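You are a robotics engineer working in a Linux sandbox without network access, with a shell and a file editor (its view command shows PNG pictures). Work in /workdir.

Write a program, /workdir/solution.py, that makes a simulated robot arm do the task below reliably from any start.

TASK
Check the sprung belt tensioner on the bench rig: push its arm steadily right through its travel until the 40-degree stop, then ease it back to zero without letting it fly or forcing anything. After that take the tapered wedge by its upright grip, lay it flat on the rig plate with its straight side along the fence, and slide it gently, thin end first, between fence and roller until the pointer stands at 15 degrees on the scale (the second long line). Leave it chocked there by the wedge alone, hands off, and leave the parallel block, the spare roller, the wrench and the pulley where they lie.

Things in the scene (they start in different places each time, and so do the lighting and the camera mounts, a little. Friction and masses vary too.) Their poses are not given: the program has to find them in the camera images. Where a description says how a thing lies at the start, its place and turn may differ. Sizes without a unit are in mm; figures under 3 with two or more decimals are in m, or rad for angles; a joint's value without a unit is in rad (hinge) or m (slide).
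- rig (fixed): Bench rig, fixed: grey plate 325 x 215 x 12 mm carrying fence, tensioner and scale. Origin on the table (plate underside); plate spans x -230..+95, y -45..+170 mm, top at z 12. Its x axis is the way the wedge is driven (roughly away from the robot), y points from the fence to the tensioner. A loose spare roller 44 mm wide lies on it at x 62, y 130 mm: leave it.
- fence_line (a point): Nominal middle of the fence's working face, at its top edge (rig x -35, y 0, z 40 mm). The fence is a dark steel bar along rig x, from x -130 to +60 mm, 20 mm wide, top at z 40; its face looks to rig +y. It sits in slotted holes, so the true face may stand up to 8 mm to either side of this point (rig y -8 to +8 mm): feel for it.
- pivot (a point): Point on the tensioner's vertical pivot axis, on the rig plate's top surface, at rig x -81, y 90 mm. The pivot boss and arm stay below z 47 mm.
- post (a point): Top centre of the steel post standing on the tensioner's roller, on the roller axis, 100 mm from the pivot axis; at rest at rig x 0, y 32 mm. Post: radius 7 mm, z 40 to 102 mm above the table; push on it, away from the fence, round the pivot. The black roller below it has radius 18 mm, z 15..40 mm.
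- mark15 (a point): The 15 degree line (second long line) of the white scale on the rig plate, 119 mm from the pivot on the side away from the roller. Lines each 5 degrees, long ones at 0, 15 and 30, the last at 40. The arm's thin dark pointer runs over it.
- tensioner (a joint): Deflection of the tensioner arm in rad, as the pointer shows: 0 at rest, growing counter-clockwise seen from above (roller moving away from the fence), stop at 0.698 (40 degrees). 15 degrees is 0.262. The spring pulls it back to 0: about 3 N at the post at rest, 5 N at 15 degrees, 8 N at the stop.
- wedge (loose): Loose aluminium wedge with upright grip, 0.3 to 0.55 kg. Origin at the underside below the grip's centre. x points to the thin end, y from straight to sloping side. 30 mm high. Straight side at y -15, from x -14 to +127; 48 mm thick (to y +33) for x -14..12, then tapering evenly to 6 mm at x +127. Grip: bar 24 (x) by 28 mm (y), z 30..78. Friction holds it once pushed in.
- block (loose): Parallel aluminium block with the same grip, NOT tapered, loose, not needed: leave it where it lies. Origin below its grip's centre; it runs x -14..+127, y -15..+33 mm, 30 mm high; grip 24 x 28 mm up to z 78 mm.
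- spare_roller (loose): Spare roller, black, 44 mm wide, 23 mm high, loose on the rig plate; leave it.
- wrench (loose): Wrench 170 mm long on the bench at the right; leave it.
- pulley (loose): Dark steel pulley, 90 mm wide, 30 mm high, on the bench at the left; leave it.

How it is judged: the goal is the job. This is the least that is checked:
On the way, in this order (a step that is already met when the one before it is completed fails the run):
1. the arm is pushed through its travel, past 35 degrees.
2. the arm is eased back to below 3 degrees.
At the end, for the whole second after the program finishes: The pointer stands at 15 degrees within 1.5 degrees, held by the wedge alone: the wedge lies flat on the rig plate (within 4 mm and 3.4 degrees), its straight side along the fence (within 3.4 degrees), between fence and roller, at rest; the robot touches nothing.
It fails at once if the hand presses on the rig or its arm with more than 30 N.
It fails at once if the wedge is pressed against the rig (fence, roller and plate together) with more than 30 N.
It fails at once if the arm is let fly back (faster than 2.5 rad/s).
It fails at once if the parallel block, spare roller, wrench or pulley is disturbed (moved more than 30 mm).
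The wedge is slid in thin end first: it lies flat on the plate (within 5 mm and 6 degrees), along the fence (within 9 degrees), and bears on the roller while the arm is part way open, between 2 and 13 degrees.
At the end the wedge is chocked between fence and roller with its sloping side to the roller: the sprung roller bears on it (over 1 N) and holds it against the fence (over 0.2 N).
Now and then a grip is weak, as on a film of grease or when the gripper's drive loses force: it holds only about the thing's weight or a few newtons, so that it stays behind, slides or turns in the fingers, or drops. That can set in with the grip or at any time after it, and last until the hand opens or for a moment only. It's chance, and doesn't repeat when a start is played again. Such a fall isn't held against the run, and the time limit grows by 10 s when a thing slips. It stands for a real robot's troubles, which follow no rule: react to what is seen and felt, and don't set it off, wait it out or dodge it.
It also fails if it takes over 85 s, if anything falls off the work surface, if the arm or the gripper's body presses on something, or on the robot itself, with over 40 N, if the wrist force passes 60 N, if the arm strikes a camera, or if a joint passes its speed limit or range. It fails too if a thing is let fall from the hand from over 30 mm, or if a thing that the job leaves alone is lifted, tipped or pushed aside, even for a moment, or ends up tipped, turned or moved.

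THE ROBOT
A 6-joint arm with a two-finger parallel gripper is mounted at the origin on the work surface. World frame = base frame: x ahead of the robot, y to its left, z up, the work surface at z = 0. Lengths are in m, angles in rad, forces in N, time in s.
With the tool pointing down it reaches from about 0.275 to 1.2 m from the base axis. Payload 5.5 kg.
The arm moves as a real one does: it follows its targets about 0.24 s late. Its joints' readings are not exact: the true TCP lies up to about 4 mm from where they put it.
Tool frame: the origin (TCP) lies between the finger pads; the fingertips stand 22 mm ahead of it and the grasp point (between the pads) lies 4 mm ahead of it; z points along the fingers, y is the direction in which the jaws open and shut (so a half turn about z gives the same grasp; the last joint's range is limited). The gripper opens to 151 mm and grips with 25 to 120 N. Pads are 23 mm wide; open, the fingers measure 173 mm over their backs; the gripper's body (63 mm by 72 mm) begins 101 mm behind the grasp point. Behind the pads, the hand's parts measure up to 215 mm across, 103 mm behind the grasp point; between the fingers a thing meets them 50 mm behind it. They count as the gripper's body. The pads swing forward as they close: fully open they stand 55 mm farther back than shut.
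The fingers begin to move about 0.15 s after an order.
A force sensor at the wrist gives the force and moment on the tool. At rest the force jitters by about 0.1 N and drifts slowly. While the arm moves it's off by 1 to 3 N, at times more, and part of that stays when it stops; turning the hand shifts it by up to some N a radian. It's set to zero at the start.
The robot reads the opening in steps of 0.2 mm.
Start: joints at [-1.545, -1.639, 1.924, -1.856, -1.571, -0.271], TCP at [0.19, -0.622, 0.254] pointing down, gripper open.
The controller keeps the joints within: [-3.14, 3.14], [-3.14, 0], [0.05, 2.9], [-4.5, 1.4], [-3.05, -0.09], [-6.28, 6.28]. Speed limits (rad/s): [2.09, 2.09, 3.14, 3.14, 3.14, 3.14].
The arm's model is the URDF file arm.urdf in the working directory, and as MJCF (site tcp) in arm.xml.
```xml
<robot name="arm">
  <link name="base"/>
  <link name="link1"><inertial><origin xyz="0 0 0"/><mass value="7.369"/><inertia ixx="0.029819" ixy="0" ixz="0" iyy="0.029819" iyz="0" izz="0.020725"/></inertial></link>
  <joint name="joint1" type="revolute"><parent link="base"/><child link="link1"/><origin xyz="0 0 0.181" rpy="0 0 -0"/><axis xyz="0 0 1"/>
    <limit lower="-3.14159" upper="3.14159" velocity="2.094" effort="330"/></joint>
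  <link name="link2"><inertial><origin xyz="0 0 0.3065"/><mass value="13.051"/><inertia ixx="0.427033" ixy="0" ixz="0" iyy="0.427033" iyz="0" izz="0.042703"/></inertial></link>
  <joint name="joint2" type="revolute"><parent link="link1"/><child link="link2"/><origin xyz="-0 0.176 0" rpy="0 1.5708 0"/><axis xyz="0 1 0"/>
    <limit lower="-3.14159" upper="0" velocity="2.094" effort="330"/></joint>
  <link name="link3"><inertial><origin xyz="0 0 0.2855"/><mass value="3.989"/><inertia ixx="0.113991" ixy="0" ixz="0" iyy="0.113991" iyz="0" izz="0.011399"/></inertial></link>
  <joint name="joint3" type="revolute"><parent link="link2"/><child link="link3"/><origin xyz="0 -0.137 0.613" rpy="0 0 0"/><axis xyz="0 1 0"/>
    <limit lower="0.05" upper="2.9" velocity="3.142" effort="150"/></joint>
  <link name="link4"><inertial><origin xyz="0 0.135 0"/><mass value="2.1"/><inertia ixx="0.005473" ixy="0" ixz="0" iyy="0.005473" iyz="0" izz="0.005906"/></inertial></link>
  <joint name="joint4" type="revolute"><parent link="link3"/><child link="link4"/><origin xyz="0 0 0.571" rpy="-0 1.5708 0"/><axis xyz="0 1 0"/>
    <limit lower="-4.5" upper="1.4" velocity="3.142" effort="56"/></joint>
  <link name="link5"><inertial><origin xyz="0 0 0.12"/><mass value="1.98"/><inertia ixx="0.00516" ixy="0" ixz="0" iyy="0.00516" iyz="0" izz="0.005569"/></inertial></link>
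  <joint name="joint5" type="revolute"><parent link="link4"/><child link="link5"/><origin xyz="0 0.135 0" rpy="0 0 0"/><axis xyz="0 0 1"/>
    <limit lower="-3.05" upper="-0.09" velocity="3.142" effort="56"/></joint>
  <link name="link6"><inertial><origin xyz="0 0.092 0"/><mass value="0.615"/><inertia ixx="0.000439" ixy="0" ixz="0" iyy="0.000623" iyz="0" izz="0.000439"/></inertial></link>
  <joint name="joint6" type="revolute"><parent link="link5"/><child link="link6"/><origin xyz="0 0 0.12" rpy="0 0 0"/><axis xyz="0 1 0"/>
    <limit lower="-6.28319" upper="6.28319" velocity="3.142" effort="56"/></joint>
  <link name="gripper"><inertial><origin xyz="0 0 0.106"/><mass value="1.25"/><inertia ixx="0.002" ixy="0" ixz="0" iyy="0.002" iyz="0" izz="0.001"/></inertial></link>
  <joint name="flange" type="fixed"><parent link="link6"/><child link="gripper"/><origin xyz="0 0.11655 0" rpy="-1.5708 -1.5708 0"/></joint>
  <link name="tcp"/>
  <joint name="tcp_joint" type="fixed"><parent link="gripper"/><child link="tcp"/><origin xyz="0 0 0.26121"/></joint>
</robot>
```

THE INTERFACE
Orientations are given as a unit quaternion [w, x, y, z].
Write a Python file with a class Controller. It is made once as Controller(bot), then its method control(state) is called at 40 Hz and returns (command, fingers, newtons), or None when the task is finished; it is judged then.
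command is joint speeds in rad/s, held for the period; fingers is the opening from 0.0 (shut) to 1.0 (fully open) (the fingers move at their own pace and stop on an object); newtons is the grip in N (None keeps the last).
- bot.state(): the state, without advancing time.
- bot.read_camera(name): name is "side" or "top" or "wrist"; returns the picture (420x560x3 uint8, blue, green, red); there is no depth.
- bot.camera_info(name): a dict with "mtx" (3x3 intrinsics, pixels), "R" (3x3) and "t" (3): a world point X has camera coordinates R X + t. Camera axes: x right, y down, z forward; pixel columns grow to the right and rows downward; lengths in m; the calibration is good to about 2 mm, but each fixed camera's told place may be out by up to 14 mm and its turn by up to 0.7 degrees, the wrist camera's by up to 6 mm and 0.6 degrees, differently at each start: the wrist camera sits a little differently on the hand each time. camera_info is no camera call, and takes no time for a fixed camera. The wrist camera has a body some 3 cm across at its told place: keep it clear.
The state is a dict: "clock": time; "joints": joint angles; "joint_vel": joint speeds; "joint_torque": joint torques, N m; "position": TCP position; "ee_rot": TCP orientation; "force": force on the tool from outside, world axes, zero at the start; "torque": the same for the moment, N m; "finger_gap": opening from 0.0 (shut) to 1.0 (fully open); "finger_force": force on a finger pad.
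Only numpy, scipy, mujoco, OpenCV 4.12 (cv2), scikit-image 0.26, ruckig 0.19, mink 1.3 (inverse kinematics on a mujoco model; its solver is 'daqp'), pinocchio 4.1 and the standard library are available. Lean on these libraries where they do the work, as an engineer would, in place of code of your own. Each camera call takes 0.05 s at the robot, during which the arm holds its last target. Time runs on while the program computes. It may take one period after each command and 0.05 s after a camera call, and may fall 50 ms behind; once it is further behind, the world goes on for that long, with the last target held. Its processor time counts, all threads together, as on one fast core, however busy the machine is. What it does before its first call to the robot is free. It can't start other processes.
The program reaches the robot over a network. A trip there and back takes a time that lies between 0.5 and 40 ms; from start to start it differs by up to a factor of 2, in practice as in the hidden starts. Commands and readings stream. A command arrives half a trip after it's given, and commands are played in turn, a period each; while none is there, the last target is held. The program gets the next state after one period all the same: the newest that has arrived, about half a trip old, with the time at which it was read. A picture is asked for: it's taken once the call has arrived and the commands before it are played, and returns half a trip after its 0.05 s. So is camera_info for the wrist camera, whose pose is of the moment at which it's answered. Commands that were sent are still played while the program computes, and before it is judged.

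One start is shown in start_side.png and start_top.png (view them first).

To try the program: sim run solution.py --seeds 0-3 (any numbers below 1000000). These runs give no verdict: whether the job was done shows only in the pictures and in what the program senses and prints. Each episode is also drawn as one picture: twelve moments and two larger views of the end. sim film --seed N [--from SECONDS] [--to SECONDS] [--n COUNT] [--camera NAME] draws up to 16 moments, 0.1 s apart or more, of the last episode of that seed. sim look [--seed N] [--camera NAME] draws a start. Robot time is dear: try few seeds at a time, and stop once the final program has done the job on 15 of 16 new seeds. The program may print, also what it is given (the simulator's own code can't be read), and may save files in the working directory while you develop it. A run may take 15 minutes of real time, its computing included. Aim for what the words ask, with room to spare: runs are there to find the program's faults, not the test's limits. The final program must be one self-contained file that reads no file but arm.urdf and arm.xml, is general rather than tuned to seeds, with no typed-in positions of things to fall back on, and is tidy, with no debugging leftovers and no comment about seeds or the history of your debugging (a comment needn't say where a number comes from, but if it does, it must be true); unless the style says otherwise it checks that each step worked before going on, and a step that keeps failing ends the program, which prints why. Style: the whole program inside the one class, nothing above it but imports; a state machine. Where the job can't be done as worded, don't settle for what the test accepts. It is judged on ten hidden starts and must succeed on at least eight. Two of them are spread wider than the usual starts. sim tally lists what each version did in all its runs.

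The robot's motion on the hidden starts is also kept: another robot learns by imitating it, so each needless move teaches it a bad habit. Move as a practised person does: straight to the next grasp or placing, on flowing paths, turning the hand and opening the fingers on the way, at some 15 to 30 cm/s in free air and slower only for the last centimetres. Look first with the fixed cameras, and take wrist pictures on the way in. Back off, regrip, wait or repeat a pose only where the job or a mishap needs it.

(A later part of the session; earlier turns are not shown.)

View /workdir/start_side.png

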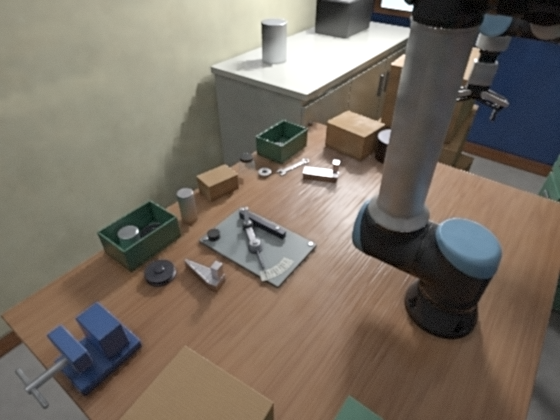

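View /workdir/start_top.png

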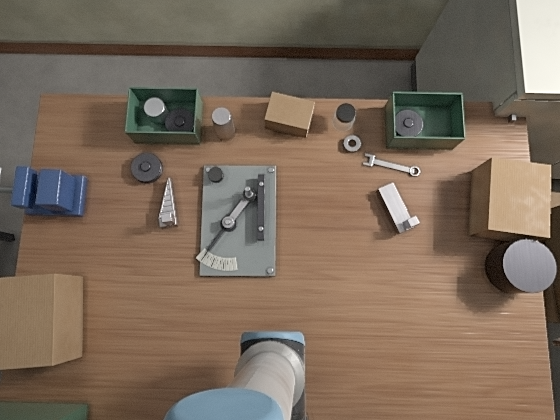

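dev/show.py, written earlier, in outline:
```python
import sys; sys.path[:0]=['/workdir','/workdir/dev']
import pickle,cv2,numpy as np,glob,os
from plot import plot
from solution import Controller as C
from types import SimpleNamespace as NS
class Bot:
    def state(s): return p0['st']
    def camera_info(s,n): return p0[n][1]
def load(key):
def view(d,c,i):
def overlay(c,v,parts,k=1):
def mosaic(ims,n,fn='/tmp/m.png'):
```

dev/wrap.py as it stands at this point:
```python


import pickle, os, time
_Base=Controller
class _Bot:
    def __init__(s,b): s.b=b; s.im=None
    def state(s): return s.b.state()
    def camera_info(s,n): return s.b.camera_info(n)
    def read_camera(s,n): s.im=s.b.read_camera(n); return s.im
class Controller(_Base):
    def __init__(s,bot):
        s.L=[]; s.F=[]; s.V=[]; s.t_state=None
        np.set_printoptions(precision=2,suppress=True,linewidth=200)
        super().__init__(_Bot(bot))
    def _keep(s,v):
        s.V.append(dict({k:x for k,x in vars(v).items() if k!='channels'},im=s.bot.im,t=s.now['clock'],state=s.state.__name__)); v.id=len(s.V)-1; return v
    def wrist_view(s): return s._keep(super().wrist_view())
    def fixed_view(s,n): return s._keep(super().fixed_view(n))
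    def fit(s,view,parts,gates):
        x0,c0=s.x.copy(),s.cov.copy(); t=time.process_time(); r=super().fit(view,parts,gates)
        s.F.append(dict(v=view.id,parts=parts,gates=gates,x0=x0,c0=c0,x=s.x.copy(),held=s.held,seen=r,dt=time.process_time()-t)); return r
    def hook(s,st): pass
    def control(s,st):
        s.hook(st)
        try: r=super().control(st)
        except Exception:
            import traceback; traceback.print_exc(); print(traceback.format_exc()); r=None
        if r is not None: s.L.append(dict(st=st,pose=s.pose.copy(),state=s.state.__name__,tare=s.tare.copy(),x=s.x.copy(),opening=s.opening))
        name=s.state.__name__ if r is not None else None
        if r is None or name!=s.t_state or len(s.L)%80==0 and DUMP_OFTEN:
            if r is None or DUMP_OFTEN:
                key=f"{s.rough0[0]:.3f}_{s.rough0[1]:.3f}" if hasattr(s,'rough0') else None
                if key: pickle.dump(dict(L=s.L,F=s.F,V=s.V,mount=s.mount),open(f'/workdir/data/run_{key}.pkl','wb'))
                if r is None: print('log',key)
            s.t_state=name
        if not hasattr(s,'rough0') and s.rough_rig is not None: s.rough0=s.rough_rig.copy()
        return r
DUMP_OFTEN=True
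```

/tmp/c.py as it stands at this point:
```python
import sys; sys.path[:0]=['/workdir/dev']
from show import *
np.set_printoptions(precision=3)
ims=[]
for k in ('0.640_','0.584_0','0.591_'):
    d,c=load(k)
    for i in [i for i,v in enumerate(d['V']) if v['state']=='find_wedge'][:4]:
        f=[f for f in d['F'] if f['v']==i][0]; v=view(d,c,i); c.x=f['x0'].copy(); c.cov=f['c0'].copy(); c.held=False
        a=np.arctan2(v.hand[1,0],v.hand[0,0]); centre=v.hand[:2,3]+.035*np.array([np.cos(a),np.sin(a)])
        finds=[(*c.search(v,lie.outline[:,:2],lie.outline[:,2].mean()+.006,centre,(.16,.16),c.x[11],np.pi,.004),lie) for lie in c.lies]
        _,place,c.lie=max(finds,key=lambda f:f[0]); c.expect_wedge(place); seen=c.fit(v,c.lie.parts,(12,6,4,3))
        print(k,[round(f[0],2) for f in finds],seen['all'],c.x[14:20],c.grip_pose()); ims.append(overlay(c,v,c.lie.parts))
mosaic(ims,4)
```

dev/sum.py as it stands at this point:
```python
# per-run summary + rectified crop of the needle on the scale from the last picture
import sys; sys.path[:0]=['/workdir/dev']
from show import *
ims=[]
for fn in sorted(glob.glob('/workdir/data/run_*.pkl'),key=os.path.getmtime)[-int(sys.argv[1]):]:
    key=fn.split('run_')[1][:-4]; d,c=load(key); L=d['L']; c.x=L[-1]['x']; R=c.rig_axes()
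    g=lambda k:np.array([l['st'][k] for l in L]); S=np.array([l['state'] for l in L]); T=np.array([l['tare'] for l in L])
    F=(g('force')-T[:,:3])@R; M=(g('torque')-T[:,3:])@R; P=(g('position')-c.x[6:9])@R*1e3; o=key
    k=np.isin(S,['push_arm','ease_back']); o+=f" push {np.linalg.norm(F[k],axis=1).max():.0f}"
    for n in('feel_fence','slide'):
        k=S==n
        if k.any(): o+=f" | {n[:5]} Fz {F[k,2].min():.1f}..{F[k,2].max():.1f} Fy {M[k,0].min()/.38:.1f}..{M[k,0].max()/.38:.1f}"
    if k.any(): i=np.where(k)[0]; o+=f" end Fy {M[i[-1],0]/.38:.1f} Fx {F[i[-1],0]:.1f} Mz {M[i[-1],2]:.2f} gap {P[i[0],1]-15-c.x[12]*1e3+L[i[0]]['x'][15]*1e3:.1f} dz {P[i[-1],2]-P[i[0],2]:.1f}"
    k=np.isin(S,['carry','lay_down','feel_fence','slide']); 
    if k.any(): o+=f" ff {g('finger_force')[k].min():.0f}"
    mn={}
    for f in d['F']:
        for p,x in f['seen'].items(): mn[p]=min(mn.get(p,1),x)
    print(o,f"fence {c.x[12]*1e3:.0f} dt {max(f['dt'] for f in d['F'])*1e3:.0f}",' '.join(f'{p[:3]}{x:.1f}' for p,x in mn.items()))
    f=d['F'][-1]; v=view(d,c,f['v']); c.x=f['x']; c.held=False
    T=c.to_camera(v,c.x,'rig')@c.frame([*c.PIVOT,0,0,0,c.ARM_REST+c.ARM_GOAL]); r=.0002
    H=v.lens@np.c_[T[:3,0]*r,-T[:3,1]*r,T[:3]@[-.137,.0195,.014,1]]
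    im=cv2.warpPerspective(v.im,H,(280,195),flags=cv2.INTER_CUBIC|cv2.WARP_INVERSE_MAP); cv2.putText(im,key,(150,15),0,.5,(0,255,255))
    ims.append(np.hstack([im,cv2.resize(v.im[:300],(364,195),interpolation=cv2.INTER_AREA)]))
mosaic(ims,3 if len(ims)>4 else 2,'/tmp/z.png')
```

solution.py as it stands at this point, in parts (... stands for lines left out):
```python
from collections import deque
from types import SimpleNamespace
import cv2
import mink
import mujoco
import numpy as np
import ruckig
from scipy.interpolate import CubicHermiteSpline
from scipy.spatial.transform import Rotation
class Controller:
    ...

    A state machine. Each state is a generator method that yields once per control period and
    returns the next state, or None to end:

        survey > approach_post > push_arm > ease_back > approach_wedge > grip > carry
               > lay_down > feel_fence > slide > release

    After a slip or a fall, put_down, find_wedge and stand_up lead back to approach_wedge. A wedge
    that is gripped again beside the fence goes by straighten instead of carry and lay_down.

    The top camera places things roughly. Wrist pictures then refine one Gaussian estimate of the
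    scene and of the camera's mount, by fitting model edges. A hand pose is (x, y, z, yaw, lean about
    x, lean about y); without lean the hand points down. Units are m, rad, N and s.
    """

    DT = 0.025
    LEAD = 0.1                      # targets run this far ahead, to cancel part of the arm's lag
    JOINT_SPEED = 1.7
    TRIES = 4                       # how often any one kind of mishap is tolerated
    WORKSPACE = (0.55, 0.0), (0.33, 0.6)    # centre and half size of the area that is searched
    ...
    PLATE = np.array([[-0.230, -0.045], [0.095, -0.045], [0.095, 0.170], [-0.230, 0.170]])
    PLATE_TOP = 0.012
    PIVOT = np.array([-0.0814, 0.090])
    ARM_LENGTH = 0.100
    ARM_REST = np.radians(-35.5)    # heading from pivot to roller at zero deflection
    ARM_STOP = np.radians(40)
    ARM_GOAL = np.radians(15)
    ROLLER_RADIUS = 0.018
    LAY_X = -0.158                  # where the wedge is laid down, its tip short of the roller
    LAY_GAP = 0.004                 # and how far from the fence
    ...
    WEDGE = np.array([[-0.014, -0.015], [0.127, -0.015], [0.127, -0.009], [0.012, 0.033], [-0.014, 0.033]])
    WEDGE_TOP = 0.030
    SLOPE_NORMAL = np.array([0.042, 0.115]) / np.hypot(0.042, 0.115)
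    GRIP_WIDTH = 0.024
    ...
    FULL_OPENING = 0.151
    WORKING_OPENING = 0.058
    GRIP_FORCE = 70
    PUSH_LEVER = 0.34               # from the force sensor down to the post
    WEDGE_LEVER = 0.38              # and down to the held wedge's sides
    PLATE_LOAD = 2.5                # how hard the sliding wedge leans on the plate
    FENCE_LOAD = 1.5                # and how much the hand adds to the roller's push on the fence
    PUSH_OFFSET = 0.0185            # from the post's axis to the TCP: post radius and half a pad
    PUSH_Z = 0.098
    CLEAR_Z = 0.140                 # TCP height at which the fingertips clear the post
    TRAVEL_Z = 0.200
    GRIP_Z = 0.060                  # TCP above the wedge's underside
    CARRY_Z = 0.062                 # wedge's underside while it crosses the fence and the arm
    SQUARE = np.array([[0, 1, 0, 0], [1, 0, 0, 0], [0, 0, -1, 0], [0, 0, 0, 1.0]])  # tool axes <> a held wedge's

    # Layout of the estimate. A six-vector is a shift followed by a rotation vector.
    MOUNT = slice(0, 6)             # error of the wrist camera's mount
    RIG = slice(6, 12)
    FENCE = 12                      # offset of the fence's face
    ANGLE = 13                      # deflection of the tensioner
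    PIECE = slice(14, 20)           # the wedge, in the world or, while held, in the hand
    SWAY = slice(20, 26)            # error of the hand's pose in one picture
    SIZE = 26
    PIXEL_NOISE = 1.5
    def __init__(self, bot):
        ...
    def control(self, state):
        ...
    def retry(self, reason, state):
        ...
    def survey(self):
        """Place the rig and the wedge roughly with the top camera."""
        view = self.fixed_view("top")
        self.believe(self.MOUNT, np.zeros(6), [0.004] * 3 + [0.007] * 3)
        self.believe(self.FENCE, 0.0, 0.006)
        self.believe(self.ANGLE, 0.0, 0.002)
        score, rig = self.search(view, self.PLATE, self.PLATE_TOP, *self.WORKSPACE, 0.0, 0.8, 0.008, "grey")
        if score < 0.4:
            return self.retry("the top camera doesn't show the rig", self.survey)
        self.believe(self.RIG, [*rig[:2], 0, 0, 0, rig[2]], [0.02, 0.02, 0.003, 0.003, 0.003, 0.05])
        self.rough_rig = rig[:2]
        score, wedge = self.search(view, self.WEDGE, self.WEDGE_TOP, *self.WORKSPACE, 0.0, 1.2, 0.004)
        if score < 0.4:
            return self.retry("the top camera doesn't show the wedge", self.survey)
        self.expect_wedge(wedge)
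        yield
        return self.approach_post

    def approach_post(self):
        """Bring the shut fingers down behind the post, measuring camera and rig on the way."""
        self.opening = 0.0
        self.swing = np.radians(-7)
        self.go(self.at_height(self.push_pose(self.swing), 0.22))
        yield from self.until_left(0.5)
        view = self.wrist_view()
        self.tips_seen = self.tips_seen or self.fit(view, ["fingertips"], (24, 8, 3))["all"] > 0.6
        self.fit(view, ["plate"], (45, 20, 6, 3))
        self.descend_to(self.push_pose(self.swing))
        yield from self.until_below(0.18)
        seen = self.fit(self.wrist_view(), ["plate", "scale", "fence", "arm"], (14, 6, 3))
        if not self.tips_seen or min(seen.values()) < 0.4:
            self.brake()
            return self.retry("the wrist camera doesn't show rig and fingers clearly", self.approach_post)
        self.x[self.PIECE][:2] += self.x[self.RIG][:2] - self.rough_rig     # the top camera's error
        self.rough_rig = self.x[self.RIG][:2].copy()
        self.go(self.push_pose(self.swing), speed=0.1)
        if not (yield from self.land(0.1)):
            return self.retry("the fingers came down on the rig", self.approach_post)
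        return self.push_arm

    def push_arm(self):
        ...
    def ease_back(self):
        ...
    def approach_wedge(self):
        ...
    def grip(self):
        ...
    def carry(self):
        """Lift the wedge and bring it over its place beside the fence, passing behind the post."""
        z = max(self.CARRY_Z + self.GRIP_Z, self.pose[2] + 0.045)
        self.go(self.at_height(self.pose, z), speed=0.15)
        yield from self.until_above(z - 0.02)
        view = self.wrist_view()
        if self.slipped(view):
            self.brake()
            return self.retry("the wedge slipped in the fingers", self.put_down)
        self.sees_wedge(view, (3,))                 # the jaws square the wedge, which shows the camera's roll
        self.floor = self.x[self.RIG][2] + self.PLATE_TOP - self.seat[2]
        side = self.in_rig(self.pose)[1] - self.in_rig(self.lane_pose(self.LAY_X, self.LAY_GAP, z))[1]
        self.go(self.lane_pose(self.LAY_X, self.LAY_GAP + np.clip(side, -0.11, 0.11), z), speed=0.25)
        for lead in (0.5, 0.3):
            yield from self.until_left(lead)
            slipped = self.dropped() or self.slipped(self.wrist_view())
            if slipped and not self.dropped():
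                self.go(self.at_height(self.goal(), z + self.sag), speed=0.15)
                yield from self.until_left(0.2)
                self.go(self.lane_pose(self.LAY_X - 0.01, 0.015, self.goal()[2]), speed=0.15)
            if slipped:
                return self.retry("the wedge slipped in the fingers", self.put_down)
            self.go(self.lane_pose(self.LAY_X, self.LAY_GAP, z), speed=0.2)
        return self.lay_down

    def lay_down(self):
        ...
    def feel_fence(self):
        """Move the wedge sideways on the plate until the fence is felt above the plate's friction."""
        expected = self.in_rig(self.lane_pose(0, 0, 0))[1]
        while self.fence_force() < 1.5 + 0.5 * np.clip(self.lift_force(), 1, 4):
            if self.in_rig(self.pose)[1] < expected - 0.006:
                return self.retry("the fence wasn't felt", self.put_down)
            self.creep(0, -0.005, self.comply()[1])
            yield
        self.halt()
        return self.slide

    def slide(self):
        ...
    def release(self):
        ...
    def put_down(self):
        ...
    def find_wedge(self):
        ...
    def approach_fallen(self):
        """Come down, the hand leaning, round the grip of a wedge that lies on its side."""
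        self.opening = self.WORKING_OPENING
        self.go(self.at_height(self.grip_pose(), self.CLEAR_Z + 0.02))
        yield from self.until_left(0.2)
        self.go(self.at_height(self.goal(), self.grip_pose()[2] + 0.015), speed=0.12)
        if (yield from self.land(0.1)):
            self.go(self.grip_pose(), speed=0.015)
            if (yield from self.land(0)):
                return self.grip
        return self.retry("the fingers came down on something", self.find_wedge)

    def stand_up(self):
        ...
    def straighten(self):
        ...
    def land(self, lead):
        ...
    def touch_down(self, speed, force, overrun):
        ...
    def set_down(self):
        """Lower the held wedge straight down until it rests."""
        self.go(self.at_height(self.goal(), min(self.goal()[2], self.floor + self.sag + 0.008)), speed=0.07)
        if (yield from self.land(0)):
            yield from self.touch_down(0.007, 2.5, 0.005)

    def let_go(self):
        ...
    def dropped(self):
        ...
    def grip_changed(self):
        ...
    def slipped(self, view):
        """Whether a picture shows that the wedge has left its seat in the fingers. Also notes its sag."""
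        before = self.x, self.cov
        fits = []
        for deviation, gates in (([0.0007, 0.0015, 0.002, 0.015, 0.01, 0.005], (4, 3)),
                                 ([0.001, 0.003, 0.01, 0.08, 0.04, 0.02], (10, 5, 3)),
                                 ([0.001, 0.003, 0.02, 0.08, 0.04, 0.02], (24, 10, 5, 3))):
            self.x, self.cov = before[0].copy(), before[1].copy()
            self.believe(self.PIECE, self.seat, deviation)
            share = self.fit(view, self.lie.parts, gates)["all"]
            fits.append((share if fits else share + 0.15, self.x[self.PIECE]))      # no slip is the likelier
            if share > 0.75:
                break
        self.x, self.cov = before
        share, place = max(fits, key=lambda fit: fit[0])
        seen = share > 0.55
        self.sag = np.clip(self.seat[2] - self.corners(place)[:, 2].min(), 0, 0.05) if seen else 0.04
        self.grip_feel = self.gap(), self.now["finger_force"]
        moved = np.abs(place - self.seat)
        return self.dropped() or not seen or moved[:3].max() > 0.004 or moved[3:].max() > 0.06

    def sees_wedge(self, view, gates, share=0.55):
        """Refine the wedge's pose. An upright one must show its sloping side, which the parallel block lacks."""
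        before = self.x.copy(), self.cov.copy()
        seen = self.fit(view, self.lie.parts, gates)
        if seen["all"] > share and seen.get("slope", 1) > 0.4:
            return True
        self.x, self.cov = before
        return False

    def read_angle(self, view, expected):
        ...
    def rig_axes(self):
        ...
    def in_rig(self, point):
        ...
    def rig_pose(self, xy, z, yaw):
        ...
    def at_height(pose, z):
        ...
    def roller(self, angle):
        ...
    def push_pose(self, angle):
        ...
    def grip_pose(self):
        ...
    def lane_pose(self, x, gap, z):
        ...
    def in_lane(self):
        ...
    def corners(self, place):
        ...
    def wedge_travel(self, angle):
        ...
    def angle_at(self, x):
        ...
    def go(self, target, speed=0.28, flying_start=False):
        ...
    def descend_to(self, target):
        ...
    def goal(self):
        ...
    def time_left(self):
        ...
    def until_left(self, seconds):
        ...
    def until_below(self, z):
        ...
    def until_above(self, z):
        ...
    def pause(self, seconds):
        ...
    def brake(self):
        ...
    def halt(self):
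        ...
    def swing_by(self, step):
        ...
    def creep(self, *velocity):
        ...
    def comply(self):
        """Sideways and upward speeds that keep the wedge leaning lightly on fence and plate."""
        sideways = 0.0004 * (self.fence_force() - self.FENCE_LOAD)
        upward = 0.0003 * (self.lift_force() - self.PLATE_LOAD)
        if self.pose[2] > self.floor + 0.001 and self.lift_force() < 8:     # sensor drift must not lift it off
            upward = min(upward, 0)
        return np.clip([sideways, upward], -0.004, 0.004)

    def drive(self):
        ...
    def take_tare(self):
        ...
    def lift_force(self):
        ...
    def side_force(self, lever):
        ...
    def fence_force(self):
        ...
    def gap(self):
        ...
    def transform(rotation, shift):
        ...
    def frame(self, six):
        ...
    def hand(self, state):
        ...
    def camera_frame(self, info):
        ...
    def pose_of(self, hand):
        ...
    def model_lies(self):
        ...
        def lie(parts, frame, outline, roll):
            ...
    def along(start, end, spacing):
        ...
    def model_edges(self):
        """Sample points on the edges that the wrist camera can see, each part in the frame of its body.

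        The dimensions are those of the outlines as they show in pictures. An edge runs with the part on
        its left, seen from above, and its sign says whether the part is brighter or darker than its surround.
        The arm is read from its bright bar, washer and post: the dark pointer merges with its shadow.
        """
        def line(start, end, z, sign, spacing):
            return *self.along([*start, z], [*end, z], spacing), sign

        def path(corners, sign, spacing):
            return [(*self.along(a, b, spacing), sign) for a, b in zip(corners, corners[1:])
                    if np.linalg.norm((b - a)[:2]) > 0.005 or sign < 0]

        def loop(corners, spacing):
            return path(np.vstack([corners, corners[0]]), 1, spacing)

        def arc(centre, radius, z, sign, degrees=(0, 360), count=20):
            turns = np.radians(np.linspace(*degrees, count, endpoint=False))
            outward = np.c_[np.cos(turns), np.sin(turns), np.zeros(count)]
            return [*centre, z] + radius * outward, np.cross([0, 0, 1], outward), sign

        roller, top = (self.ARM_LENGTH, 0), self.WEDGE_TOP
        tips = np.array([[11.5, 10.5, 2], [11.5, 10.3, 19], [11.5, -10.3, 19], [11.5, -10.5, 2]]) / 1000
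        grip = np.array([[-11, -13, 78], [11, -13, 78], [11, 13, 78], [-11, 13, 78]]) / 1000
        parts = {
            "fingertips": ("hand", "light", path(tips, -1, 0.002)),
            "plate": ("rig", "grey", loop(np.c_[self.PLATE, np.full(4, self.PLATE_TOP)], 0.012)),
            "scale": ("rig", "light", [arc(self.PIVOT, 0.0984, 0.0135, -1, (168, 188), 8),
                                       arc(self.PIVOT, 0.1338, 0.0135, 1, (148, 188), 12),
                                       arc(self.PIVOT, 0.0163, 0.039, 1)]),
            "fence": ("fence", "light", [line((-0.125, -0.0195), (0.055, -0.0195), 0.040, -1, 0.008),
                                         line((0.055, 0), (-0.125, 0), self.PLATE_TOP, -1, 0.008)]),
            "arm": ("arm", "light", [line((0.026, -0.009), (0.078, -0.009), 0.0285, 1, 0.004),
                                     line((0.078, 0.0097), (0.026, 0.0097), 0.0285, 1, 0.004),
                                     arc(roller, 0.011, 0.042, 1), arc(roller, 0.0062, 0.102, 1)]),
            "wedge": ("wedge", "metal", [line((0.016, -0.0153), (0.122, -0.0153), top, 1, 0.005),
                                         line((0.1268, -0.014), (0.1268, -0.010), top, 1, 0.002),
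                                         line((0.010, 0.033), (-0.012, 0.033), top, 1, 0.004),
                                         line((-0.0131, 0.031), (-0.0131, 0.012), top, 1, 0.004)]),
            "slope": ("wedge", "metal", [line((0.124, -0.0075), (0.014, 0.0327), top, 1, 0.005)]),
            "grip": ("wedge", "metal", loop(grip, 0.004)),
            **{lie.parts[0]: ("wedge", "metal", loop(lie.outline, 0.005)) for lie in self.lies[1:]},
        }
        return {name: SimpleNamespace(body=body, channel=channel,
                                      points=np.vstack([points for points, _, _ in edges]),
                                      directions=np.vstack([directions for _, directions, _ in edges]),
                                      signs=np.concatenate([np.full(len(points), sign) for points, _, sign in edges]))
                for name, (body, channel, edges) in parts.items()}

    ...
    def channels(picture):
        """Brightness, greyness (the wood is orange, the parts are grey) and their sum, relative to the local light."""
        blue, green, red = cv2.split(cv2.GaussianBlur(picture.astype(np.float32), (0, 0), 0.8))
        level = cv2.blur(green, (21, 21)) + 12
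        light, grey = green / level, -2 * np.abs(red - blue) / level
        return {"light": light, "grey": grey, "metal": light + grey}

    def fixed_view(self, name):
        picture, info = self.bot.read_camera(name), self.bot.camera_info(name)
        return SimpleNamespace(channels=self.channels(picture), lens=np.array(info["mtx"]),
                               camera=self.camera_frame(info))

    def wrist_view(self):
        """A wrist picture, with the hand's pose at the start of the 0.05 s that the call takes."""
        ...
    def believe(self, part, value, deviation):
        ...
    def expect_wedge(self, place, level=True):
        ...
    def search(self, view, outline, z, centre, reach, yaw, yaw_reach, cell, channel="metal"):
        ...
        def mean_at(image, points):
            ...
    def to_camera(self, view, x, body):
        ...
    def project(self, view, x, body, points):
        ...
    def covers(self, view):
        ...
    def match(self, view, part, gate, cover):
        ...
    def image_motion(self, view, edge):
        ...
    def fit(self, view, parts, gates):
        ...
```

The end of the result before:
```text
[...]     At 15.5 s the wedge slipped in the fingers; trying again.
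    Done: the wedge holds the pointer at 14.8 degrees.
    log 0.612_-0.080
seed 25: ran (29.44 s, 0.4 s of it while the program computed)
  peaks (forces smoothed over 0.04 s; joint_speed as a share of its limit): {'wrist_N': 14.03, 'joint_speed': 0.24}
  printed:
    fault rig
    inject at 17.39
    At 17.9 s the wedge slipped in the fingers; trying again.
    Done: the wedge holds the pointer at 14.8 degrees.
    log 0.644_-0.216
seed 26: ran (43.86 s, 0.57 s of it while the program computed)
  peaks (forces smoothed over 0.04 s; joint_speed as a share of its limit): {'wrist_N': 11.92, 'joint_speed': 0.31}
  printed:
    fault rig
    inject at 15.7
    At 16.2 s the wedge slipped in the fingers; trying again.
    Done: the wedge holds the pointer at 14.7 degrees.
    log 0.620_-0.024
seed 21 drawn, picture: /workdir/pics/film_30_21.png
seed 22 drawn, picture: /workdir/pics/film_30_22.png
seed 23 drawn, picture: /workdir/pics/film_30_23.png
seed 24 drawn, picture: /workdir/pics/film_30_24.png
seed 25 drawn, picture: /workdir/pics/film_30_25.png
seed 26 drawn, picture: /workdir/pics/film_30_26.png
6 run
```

```bash
cd /workdir; python3 dev/sum.py 6; python3 dev/show.py 0.668_-0.064 14 48 >/dev/null; sim film --seed 26 --from 16 --to 36 --n 16 --camera side; sim tally | tail -5
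```

View /tmp/p.png

View /tmp/m.png

View /tmp/z.png

```text
0.644_-0.152 push 14 | feel_ Fz 2.3..4.1 Fy 0.8..2.8 | slide Fz -0.2..8.8 Fy -0.0..6.6 end Fy 1.4 Fx -7.8 Mz -0.09 gap -0.2 dz 0.3 ff 0 fence 4 dt 52 fin0.9 all0.1 pla1.0 sca0.9 fen0.9 arm0.9 wed0.0 slo0.0 gri0.2
0.700_-0.096 push 13 | feel_ Fz 1.8..8.3 Fy 0.0..2.2 | slide Fz 1.9..8.1 Fy 0.1..5.2 end Fy 1.3 Fx -7.3 Mz 0.09 gap 1.3 dz 0.5 ff 0 fence -5 dt 60 fin1.0 all0.2 pla1.0 sca0.9 fen0.9 arm0.8 wed0.2 slo0.2 gri0.1
0.612_-0.080 push 15 | feel_ Fz 0.5..4.2 Fy -0.6..2.8 | slide Fz -0.6..9.2 Fy -0.1..6.4 end Fy 1.3 Fx -7.8 Mz -0.06 gap -0.3 dz 0.4 ff 0 fence -7 dt 48 fin1.0 all0.9 pla0.9 sca0.7 fen0.8 arm0.9 wed1.0 slo1.0 gri0.8 slo1.0
0.668_-0.064 push 14 | feel_ Fz 0.9..4.6 Fy -0.4..3.3 | slide Fz -0.1..8.9 Fy -0.1..5.9 end Fy 0.7 Fx -6.6 Mz -0.09 gap 0.7 dz 0.4 ff 0 fence 5 dt 49 fin1.0 all0.0 pla1.0 sca0.9 fen0.9 arm0.9 wed0.0 slo0.1 gri0.0 slo0.7
0.644_-0.216 push 14 | feel_ Fz 0.0..4.3 Fy -0.4..2.0 | slide Fz -0.3..9.5 Fy -0.1..6.7 end Fy 1.3 Fx -8.1 Mz -0.07 gap 0.1 dz 0.3 ff 0 fence 4 dt 52 fin1.0 all0.0 pla1.0 sca0.9 fen0.9 arm0.9 wed0.1 slo0.0 gri0.0
0.620_-0.024 push 12 | feel_ Fz 0.4..4.8 Fy -0.1..2.3 | slide Fz -1.0..9.3 Fy -0.1..6.0 end Fy 1.4 Fx -8.0 Mz 0.06 gap -0.4 dz 0.4 ff 0 fence -5 dt 44 fin1.0 all0.1 pla0.9 sca0.7 fen0.8 arm0.8 wed0.1 slo0.0 gri0.1 slo0.9
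picture: /workdir/pics/part_2_26.png
version 4, dev/logged.py: 4 runs, on seeds 1-4; peak wrist force 14 N, highest fall 0 mm, largest shift of a thing to be left alone 0 mm
version 5, dev/logged.py: 8 runs, on seeds 5-12; peak wrist force 14 N, highest fall 0 mm, largest shift of a thing to be left alone 0 mm
version 6, dev/logged.py: 8 runs, on seeds 13-20; peak wrist force 63 N, highest fall 41 mm, largest shift of a thing to be left alone 0 mm
version 7, dev/logged.py: 6 runs, on seeds 21-26; peak wrist force 14 N, highest fall 40 mm, largest shift of a thing to be left alone 0 mm
The program as it stands hasn't run.
```

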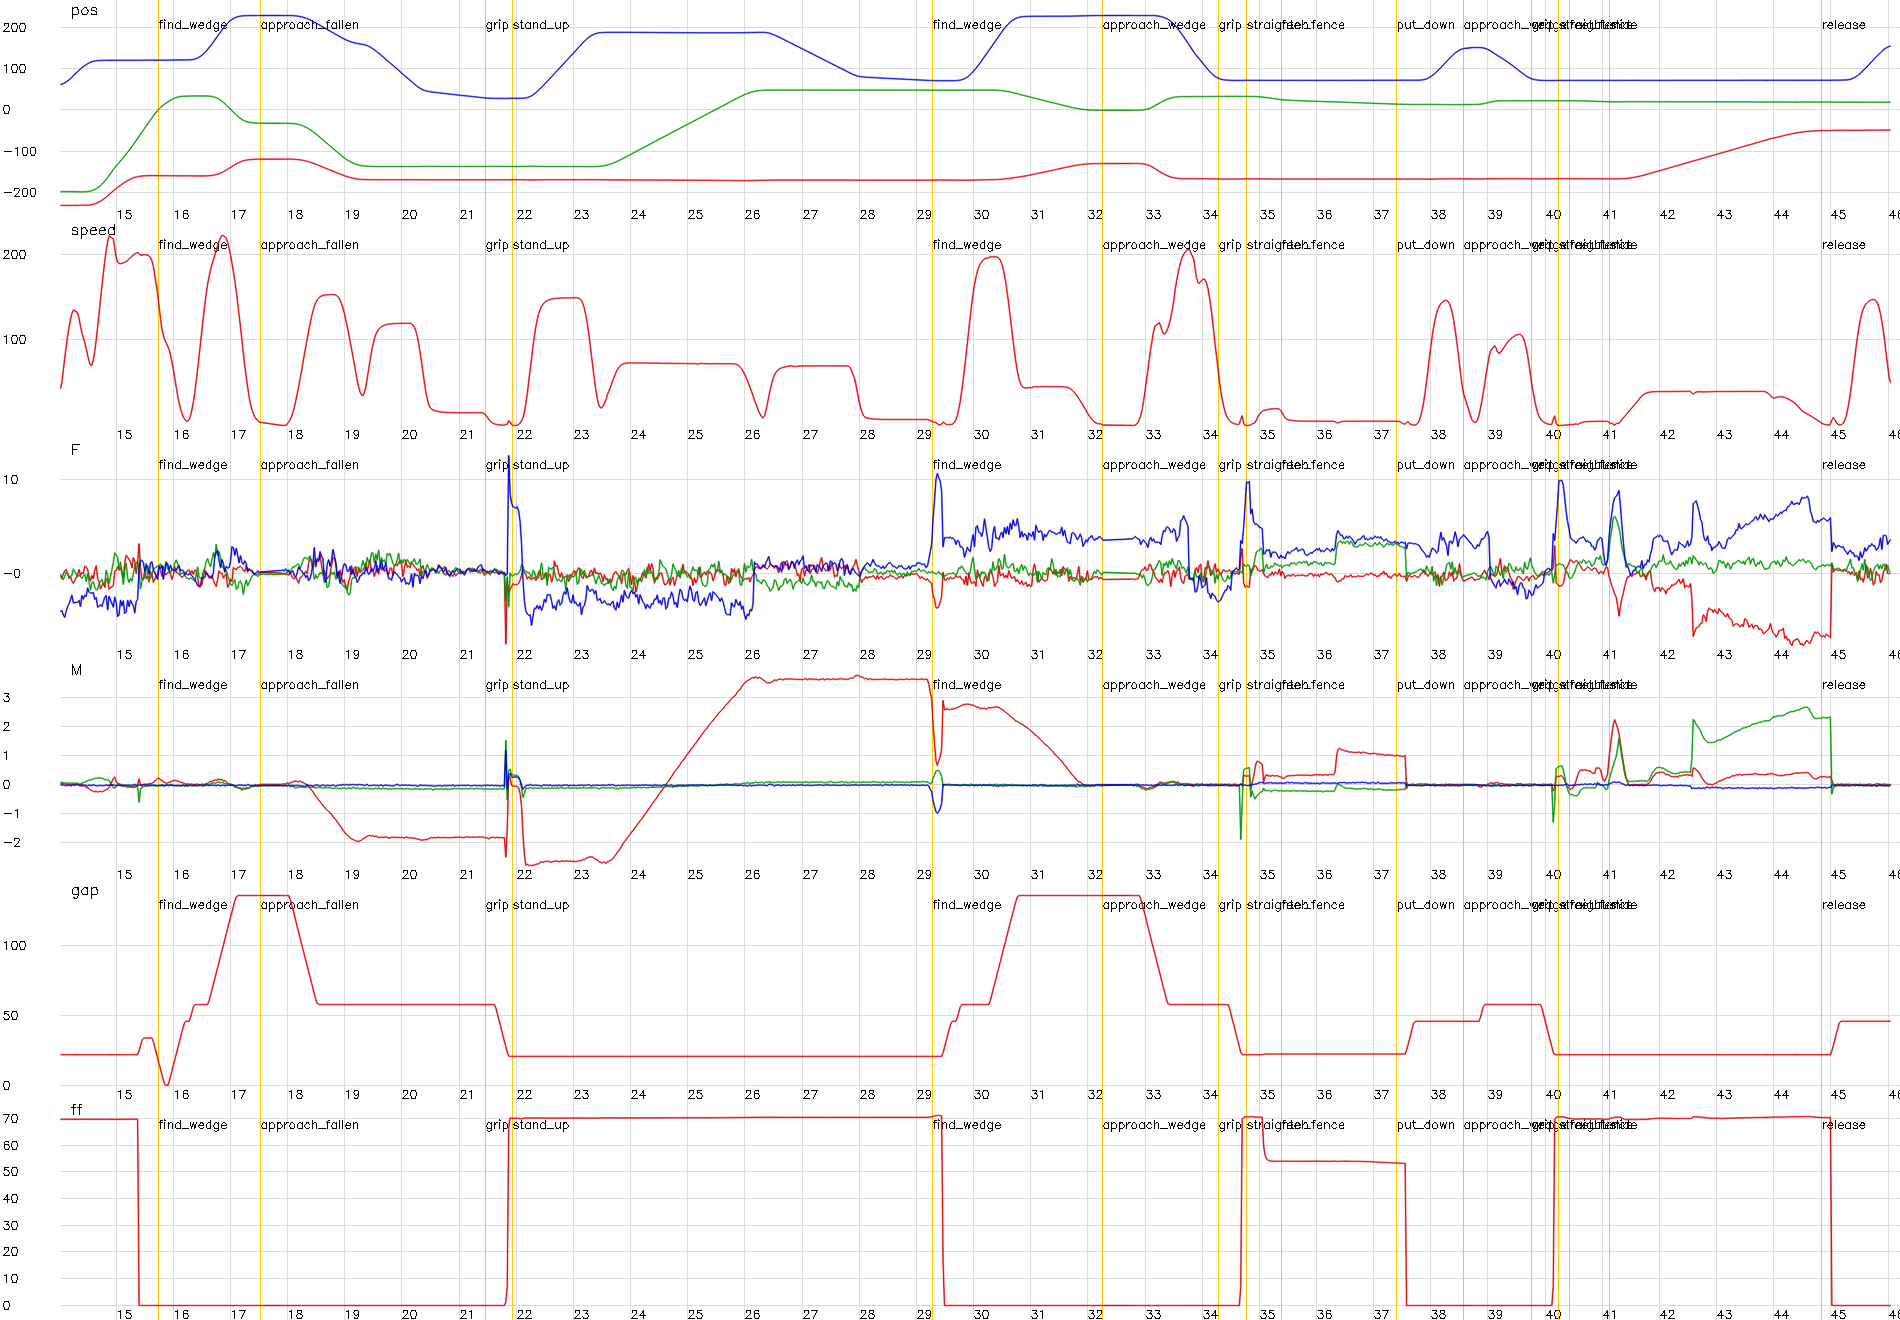

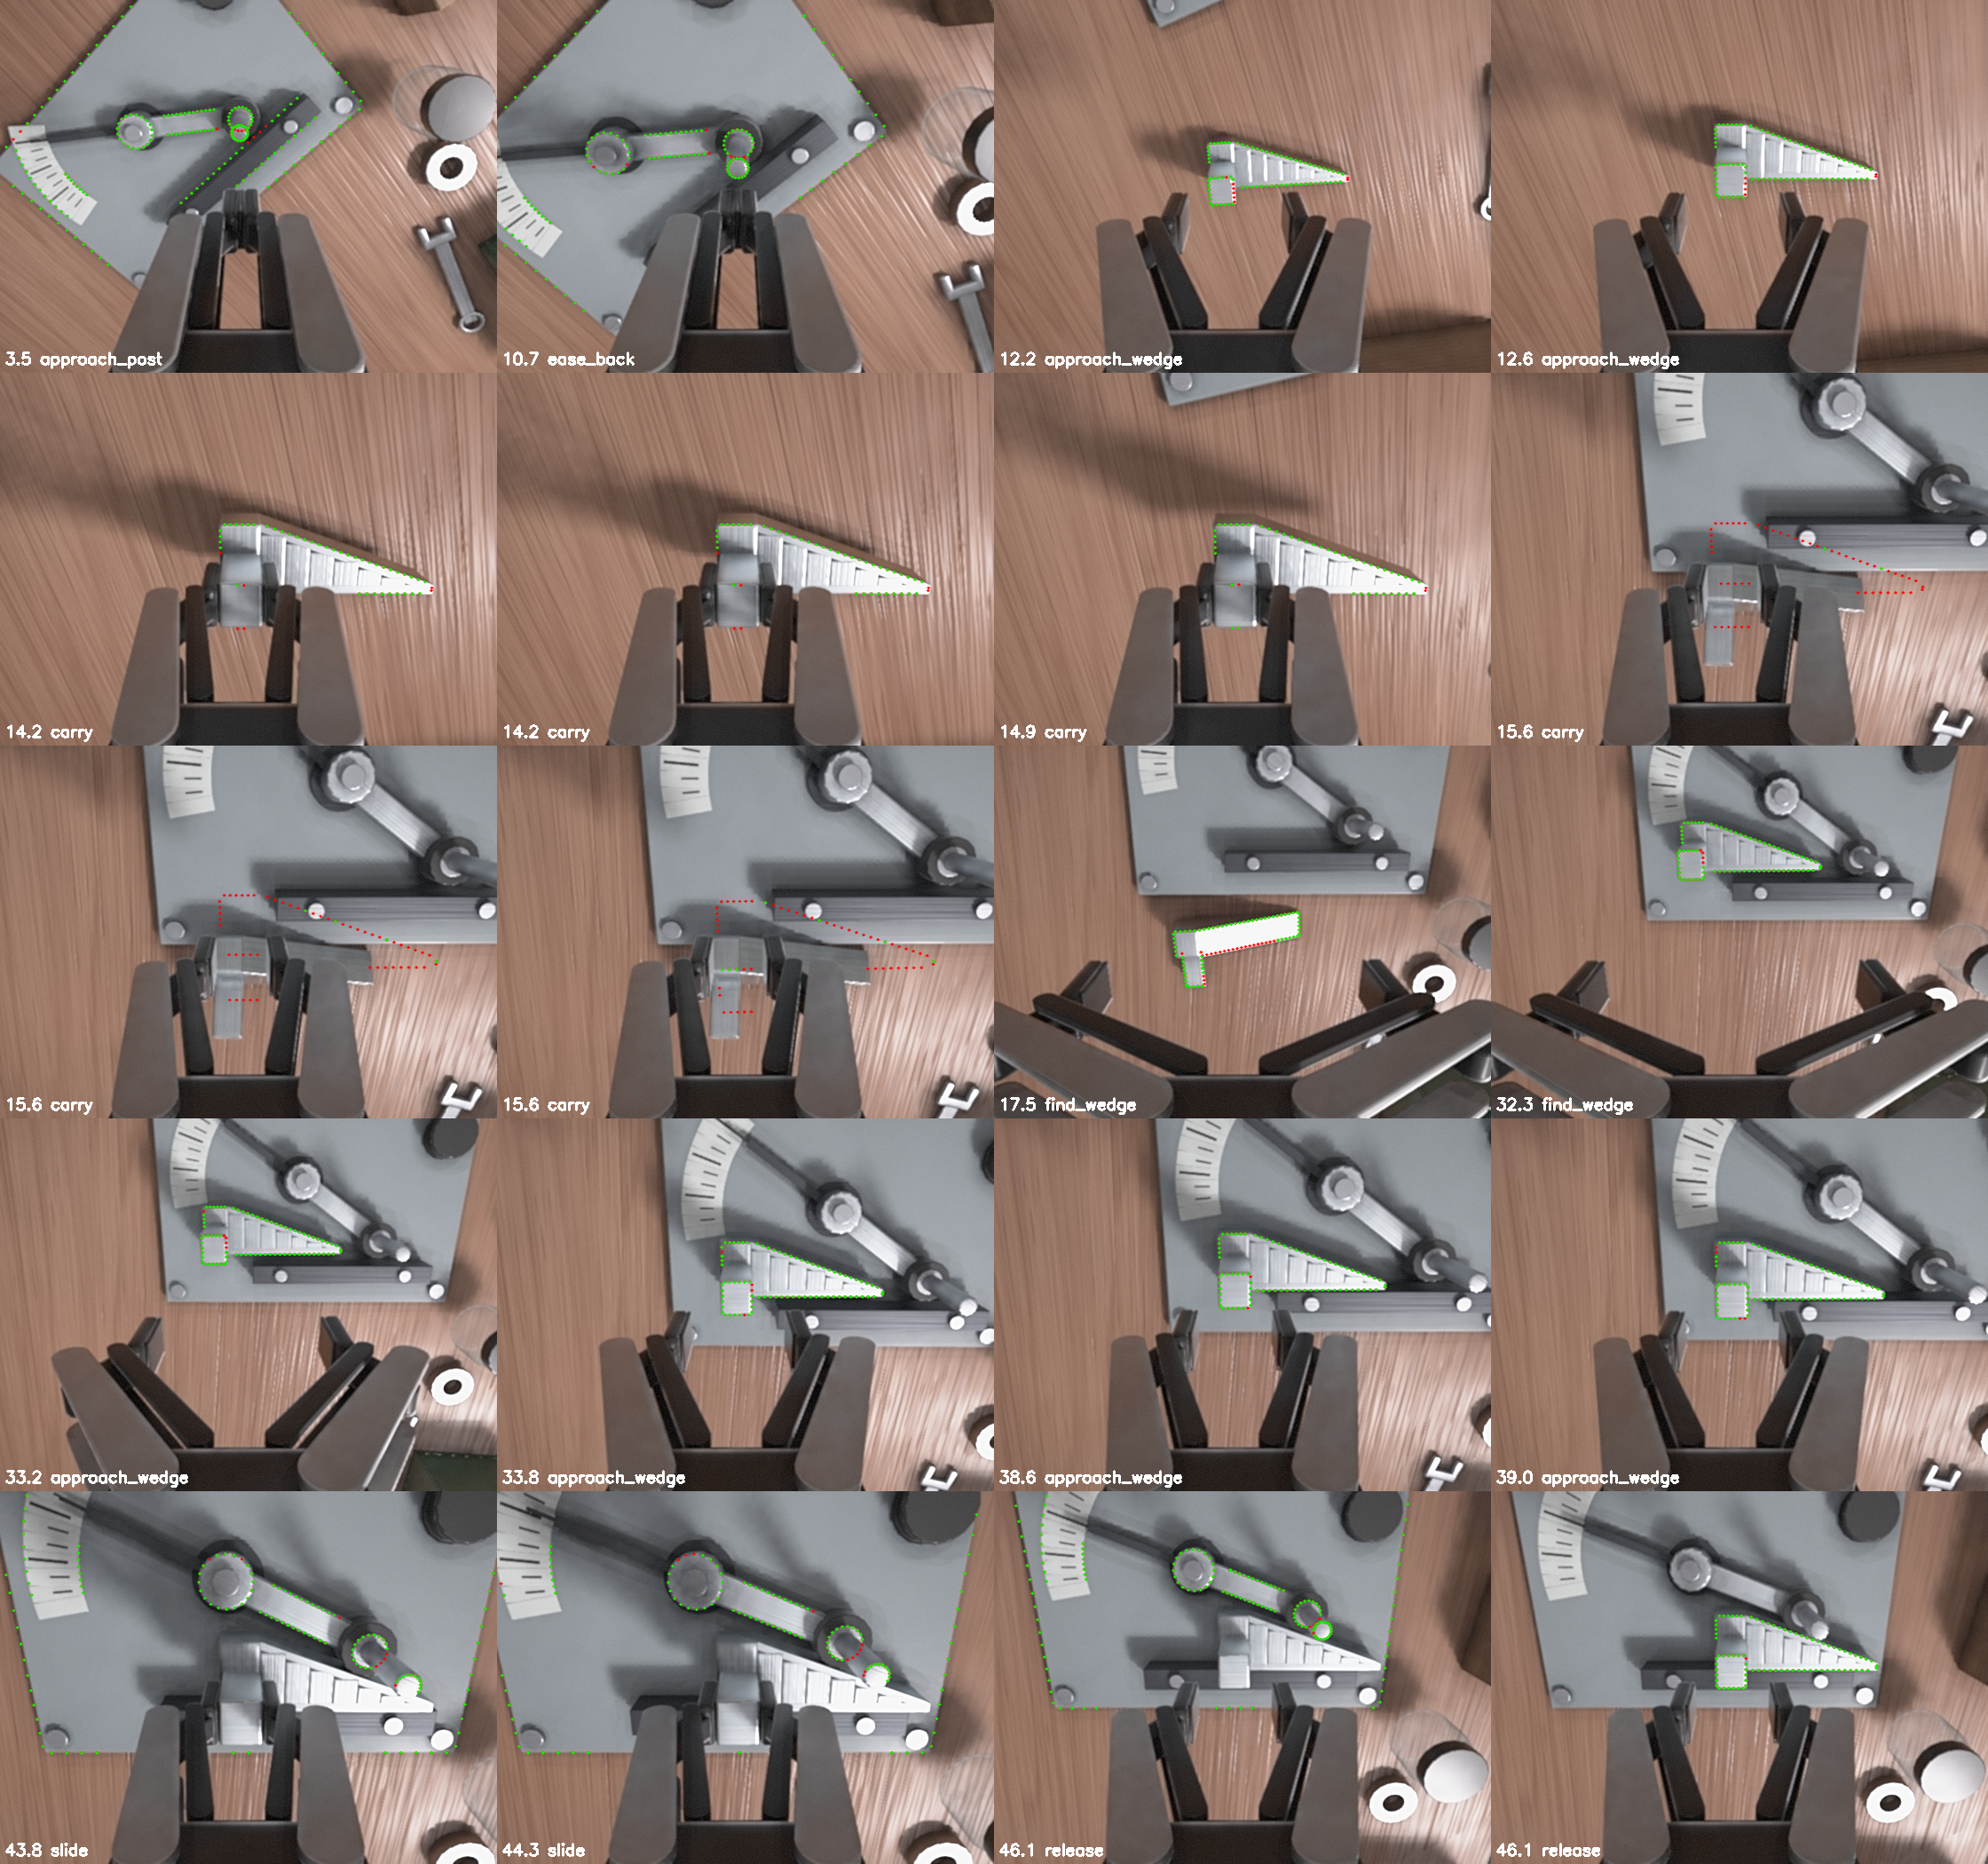

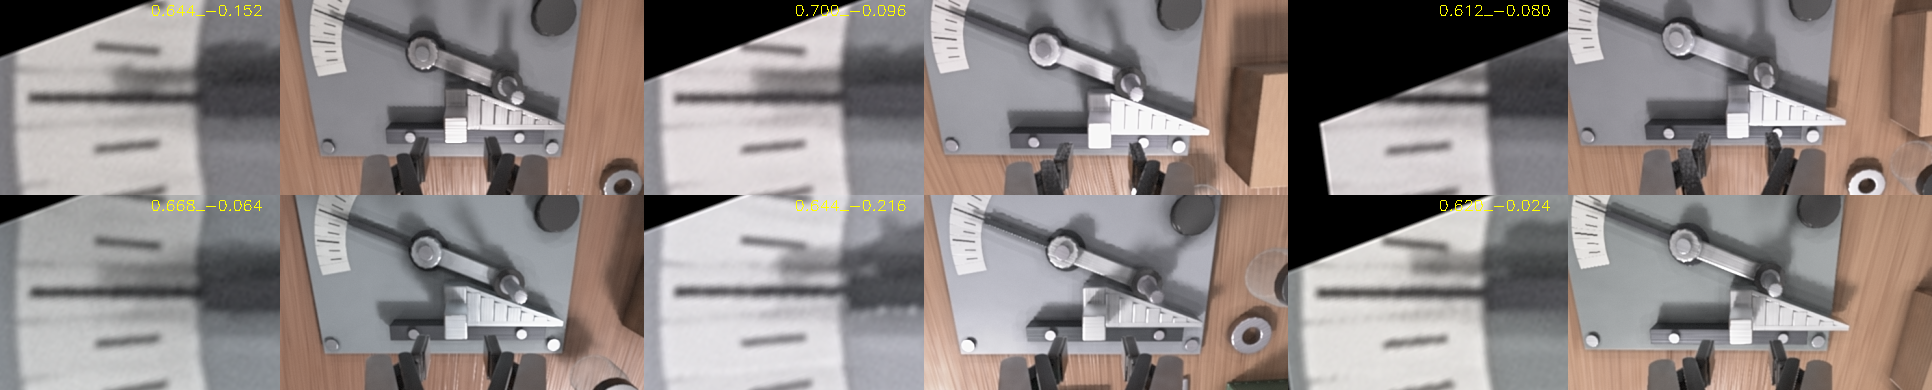

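```bash
cd /workdir; python3 - <<'E'
s=open('solution.py').read()
def rep(a,b):
    global s
    assert s.count(a)==1,(a,s.count(a)); s=s.replace(a,b)
rep("self.floor + 0.001 and self.lift_force() < 8:     #","self.floor + 0.002 and self.lift_force() < 6:     #")
rep('''        if (yield from self.land(0)):
            yield from self.touch_down(0.007, 2.5, 0.005)
''','''        yield from self.land(0)
        yield from self.touch_down(0.007, 2.5, 0.005)
''')
rep("self.creep(0, -0.005, self.comply()[1])","self.creep(0, -0.0045, self.comply()[1])")
rep('''        self.fit(view, ["plate"], (45, 20, 6, 3))
''','''        before = self.x.copy(), self.cov.copy()
        self.fit(view, ["plate"], (60, 30, 12, 5, 3))
''')
rep('''            self.brake()
            return self.retry("the wrist camera doesn't show rig''','''            self.x, self.cov = before
            self.brake()
            return self.retry("the wrist camera doesn't show rig''')
rep('''        self.tips_seen = self.tips_seen or self.fit(view, ["fingertips"], (24, 8, 3))["all"] > 0.6
''','''        if not self.tips_seen:
            self.believe(self.MOUNT, np.zeros(6), [0.004] * 3 + [0.007] * 3)
            self.tips_seen = self.fit(view, ["fingertips"], (24, 8, 3))["all"] > 0.6
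''')
rep('''        self.believe(self.MOUNT, np.zeros(6), [0.004] * 3 + [0.007] * 3)
        self.believe(self.FENCE''','''        self.believe(self.FENCE''')
rep("self.fixed_view(\"top\")","self.top_view()")
rep('''    def fixed_view(self, name):
        picture, info = self.bot.read_camera(name), self.bot.camera_info(name)''','''    def top_view(self):
        picture, info = self.bot.read_camera("top"), self.bot.camera_info("top")''')
rep('''        def path(corners, sign, spacing):
            return [(*self.along(a, b, spacing), sign) for a, b in zip(corners, corners[1:])
                    if np.linalg.norm((b - a)[:2]) > 0.005 or sign < 0]

        def loop(corners, spacing):
            return path(np.vstack([corners, corners[0]]), 1, spacing)
''','''        def loop(corners, spacing):
            return [(*self.along(a, b, spacing), 1) for a, b in zip(corners, np.roll(corners, -1, axis=0))
                    if np.linalg.norm((b - a)[:2]) > 0.005]
''')
rep('path(tips, -1, 0.002)','[(*self.along(a, b, 0.002), -1) for a, b in zip(tips, tips[1:])]')
rep('''    SQUARE = np.array([[0, 1, 0, 0], [1, 0, 0, 0], [0, 0, -1, 0], [0, 0, 0, 1.0]])  # tool axes <> a held wedge's
''','''    # Turns the tool's axes into those of a squarely held wedge (x along the jaws, z up), and back.
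    SQUARE = np.array([[0, 1, 0, 0], [1, 0, 0, 0], [0, 0, -1, 0], [0, 0, 0, 1.0]])
''')
rep("After a slip or a fall, put_down, find_wedge and stand_up lead back to approach_wedge. A wedge\n    that is gripped again beside the fence goes by straighten instead of carry and lay_down.","After a slip or a fall, put_down and find_wedge lead back to approach_wedge; a toppled wedge goes\n    by approach_fallen, grip and stand_up first. A wedge that is gripped again beside the fence goes\n    by straighten instead of carry and lay_down.")
open('solution.py','w').write(s)
s=open('dev/wrap.py').read().replace("def fixed_view(s,n): return s._keep(super().fixed_view(n))","def top_view(s): return s._keep(super().top_view())").replace("DUMP_OFTEN=True","DUMP_OFTEN=False"); open('dev/wrap.py','w').write(s)
E
cat > /tmp/c.py <<'E'
import sys; sys.path[:0]=['/workdir/dev']
from show import *
for fn in sorted(glob.glob('/workdir/data/run_*.pkl')):
    key=fn.split('run_')[1][:-4]; d,c=load(key); F=d['F']
    if F[0]['v']!=F[1]['v']: continue
    v1,v2=view(d,c,F[1]['v']),view(d,c,F[2]['v']); o=[]
    for r in (.025,.04):
      s=''
      for a in np.arange(8)*np.pi/4:
        c.x=F[1]['x0'].copy(); c.cov=F[1]['c0'].copy(); c.x[6:8]=F[2]['x'][6:8]+r*np.array([np.cos(a),np.sin(a)]); c.x[11]=F[2]['x'][11]+.05*(-1)**round(a/(np.pi/4))
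        c.fit(v1,['plate'],(60,30,12,5,3)); seen=c.fit(v2,["plate","scale","fence","arm"],(14,6,3))
        e=np.linalg.norm(c.x[6:8]-F[2]['x'][6:8])+abs(c.x[12]-F[2]['x'][12]); s+='r' if min(seen.values())<.4 else '.' if e<.002 else 'X'
      o.append(s)
    print(key,o,'real err',np.round((F[2]['x']-F[1]['x0'])[[6,7,11]]*1e3))
E
python3 /tmp/c.py
```

```text
0.500_0.056 ['........', '........'] real err [20. -1.  3.]
0.584_-0.019 ['........', '........'] real err [13. 14.  6.]
0.584_0.023 ['........', '........'] real err [ 7. -4. 29.]
0.591_-0.138 ['........', '........'] real err [ 20. -15. -15.]
0.596_-0.052 ['........', '........'] real err [9. 3. 8.]
0.602_-0.016 ['........', '........'] real err [-9. -2. 10.]
0.608_-0.076 ['........', '........'] real err [ 8.  1. 23.]
0.608_0.104 ['........', '........'] real err [ 5.  4. 23.]
0.612_-0.080 ['........', '........'] real err [ 14. -18.  13.]
0.620_-0.024 ['........', '........'] real err [24. -6. 23.]
0.626_-0.005 ['........', '........'] real err [  2.   7. -30.]
0.626_0.098 ['........', '........'] real err [ 17. -17.  24.]
0.632_-0.004 ['........', '........'] real err [12. -1. 14.]
0.638_-0.112 ['........', '........'] real err [-0. 10.  7.]
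0.640_-0.047 ['........', '........'] real err [  6. -13.  11.]
0.644_-0.152 ['........', '........'] real err [ -8. -13.   7.]
0.644_-0.216 ['........', '........'] real err [12. -1.  2.]
0.647_0.037 ['........', '........'] real err [ -2. -15.   6.]
0.668_-0.064 ['........', '........'] real err [ 9.  3. 31.]
0.680_-0.154 ['........', '........'] real err [ 3. -5.  2.]
0.686_-0.100 ['........', '........'] real err [ 5. 10. 22.]
0.686_0.002 ['........', '........'] real err [  2. -10.  -8.]
0.696_0.023 ['........', '........'] real err [-7. -7. 37.]
0.700_-0.096 ['........', '........'] real err [ 4. 13. 11.]
```

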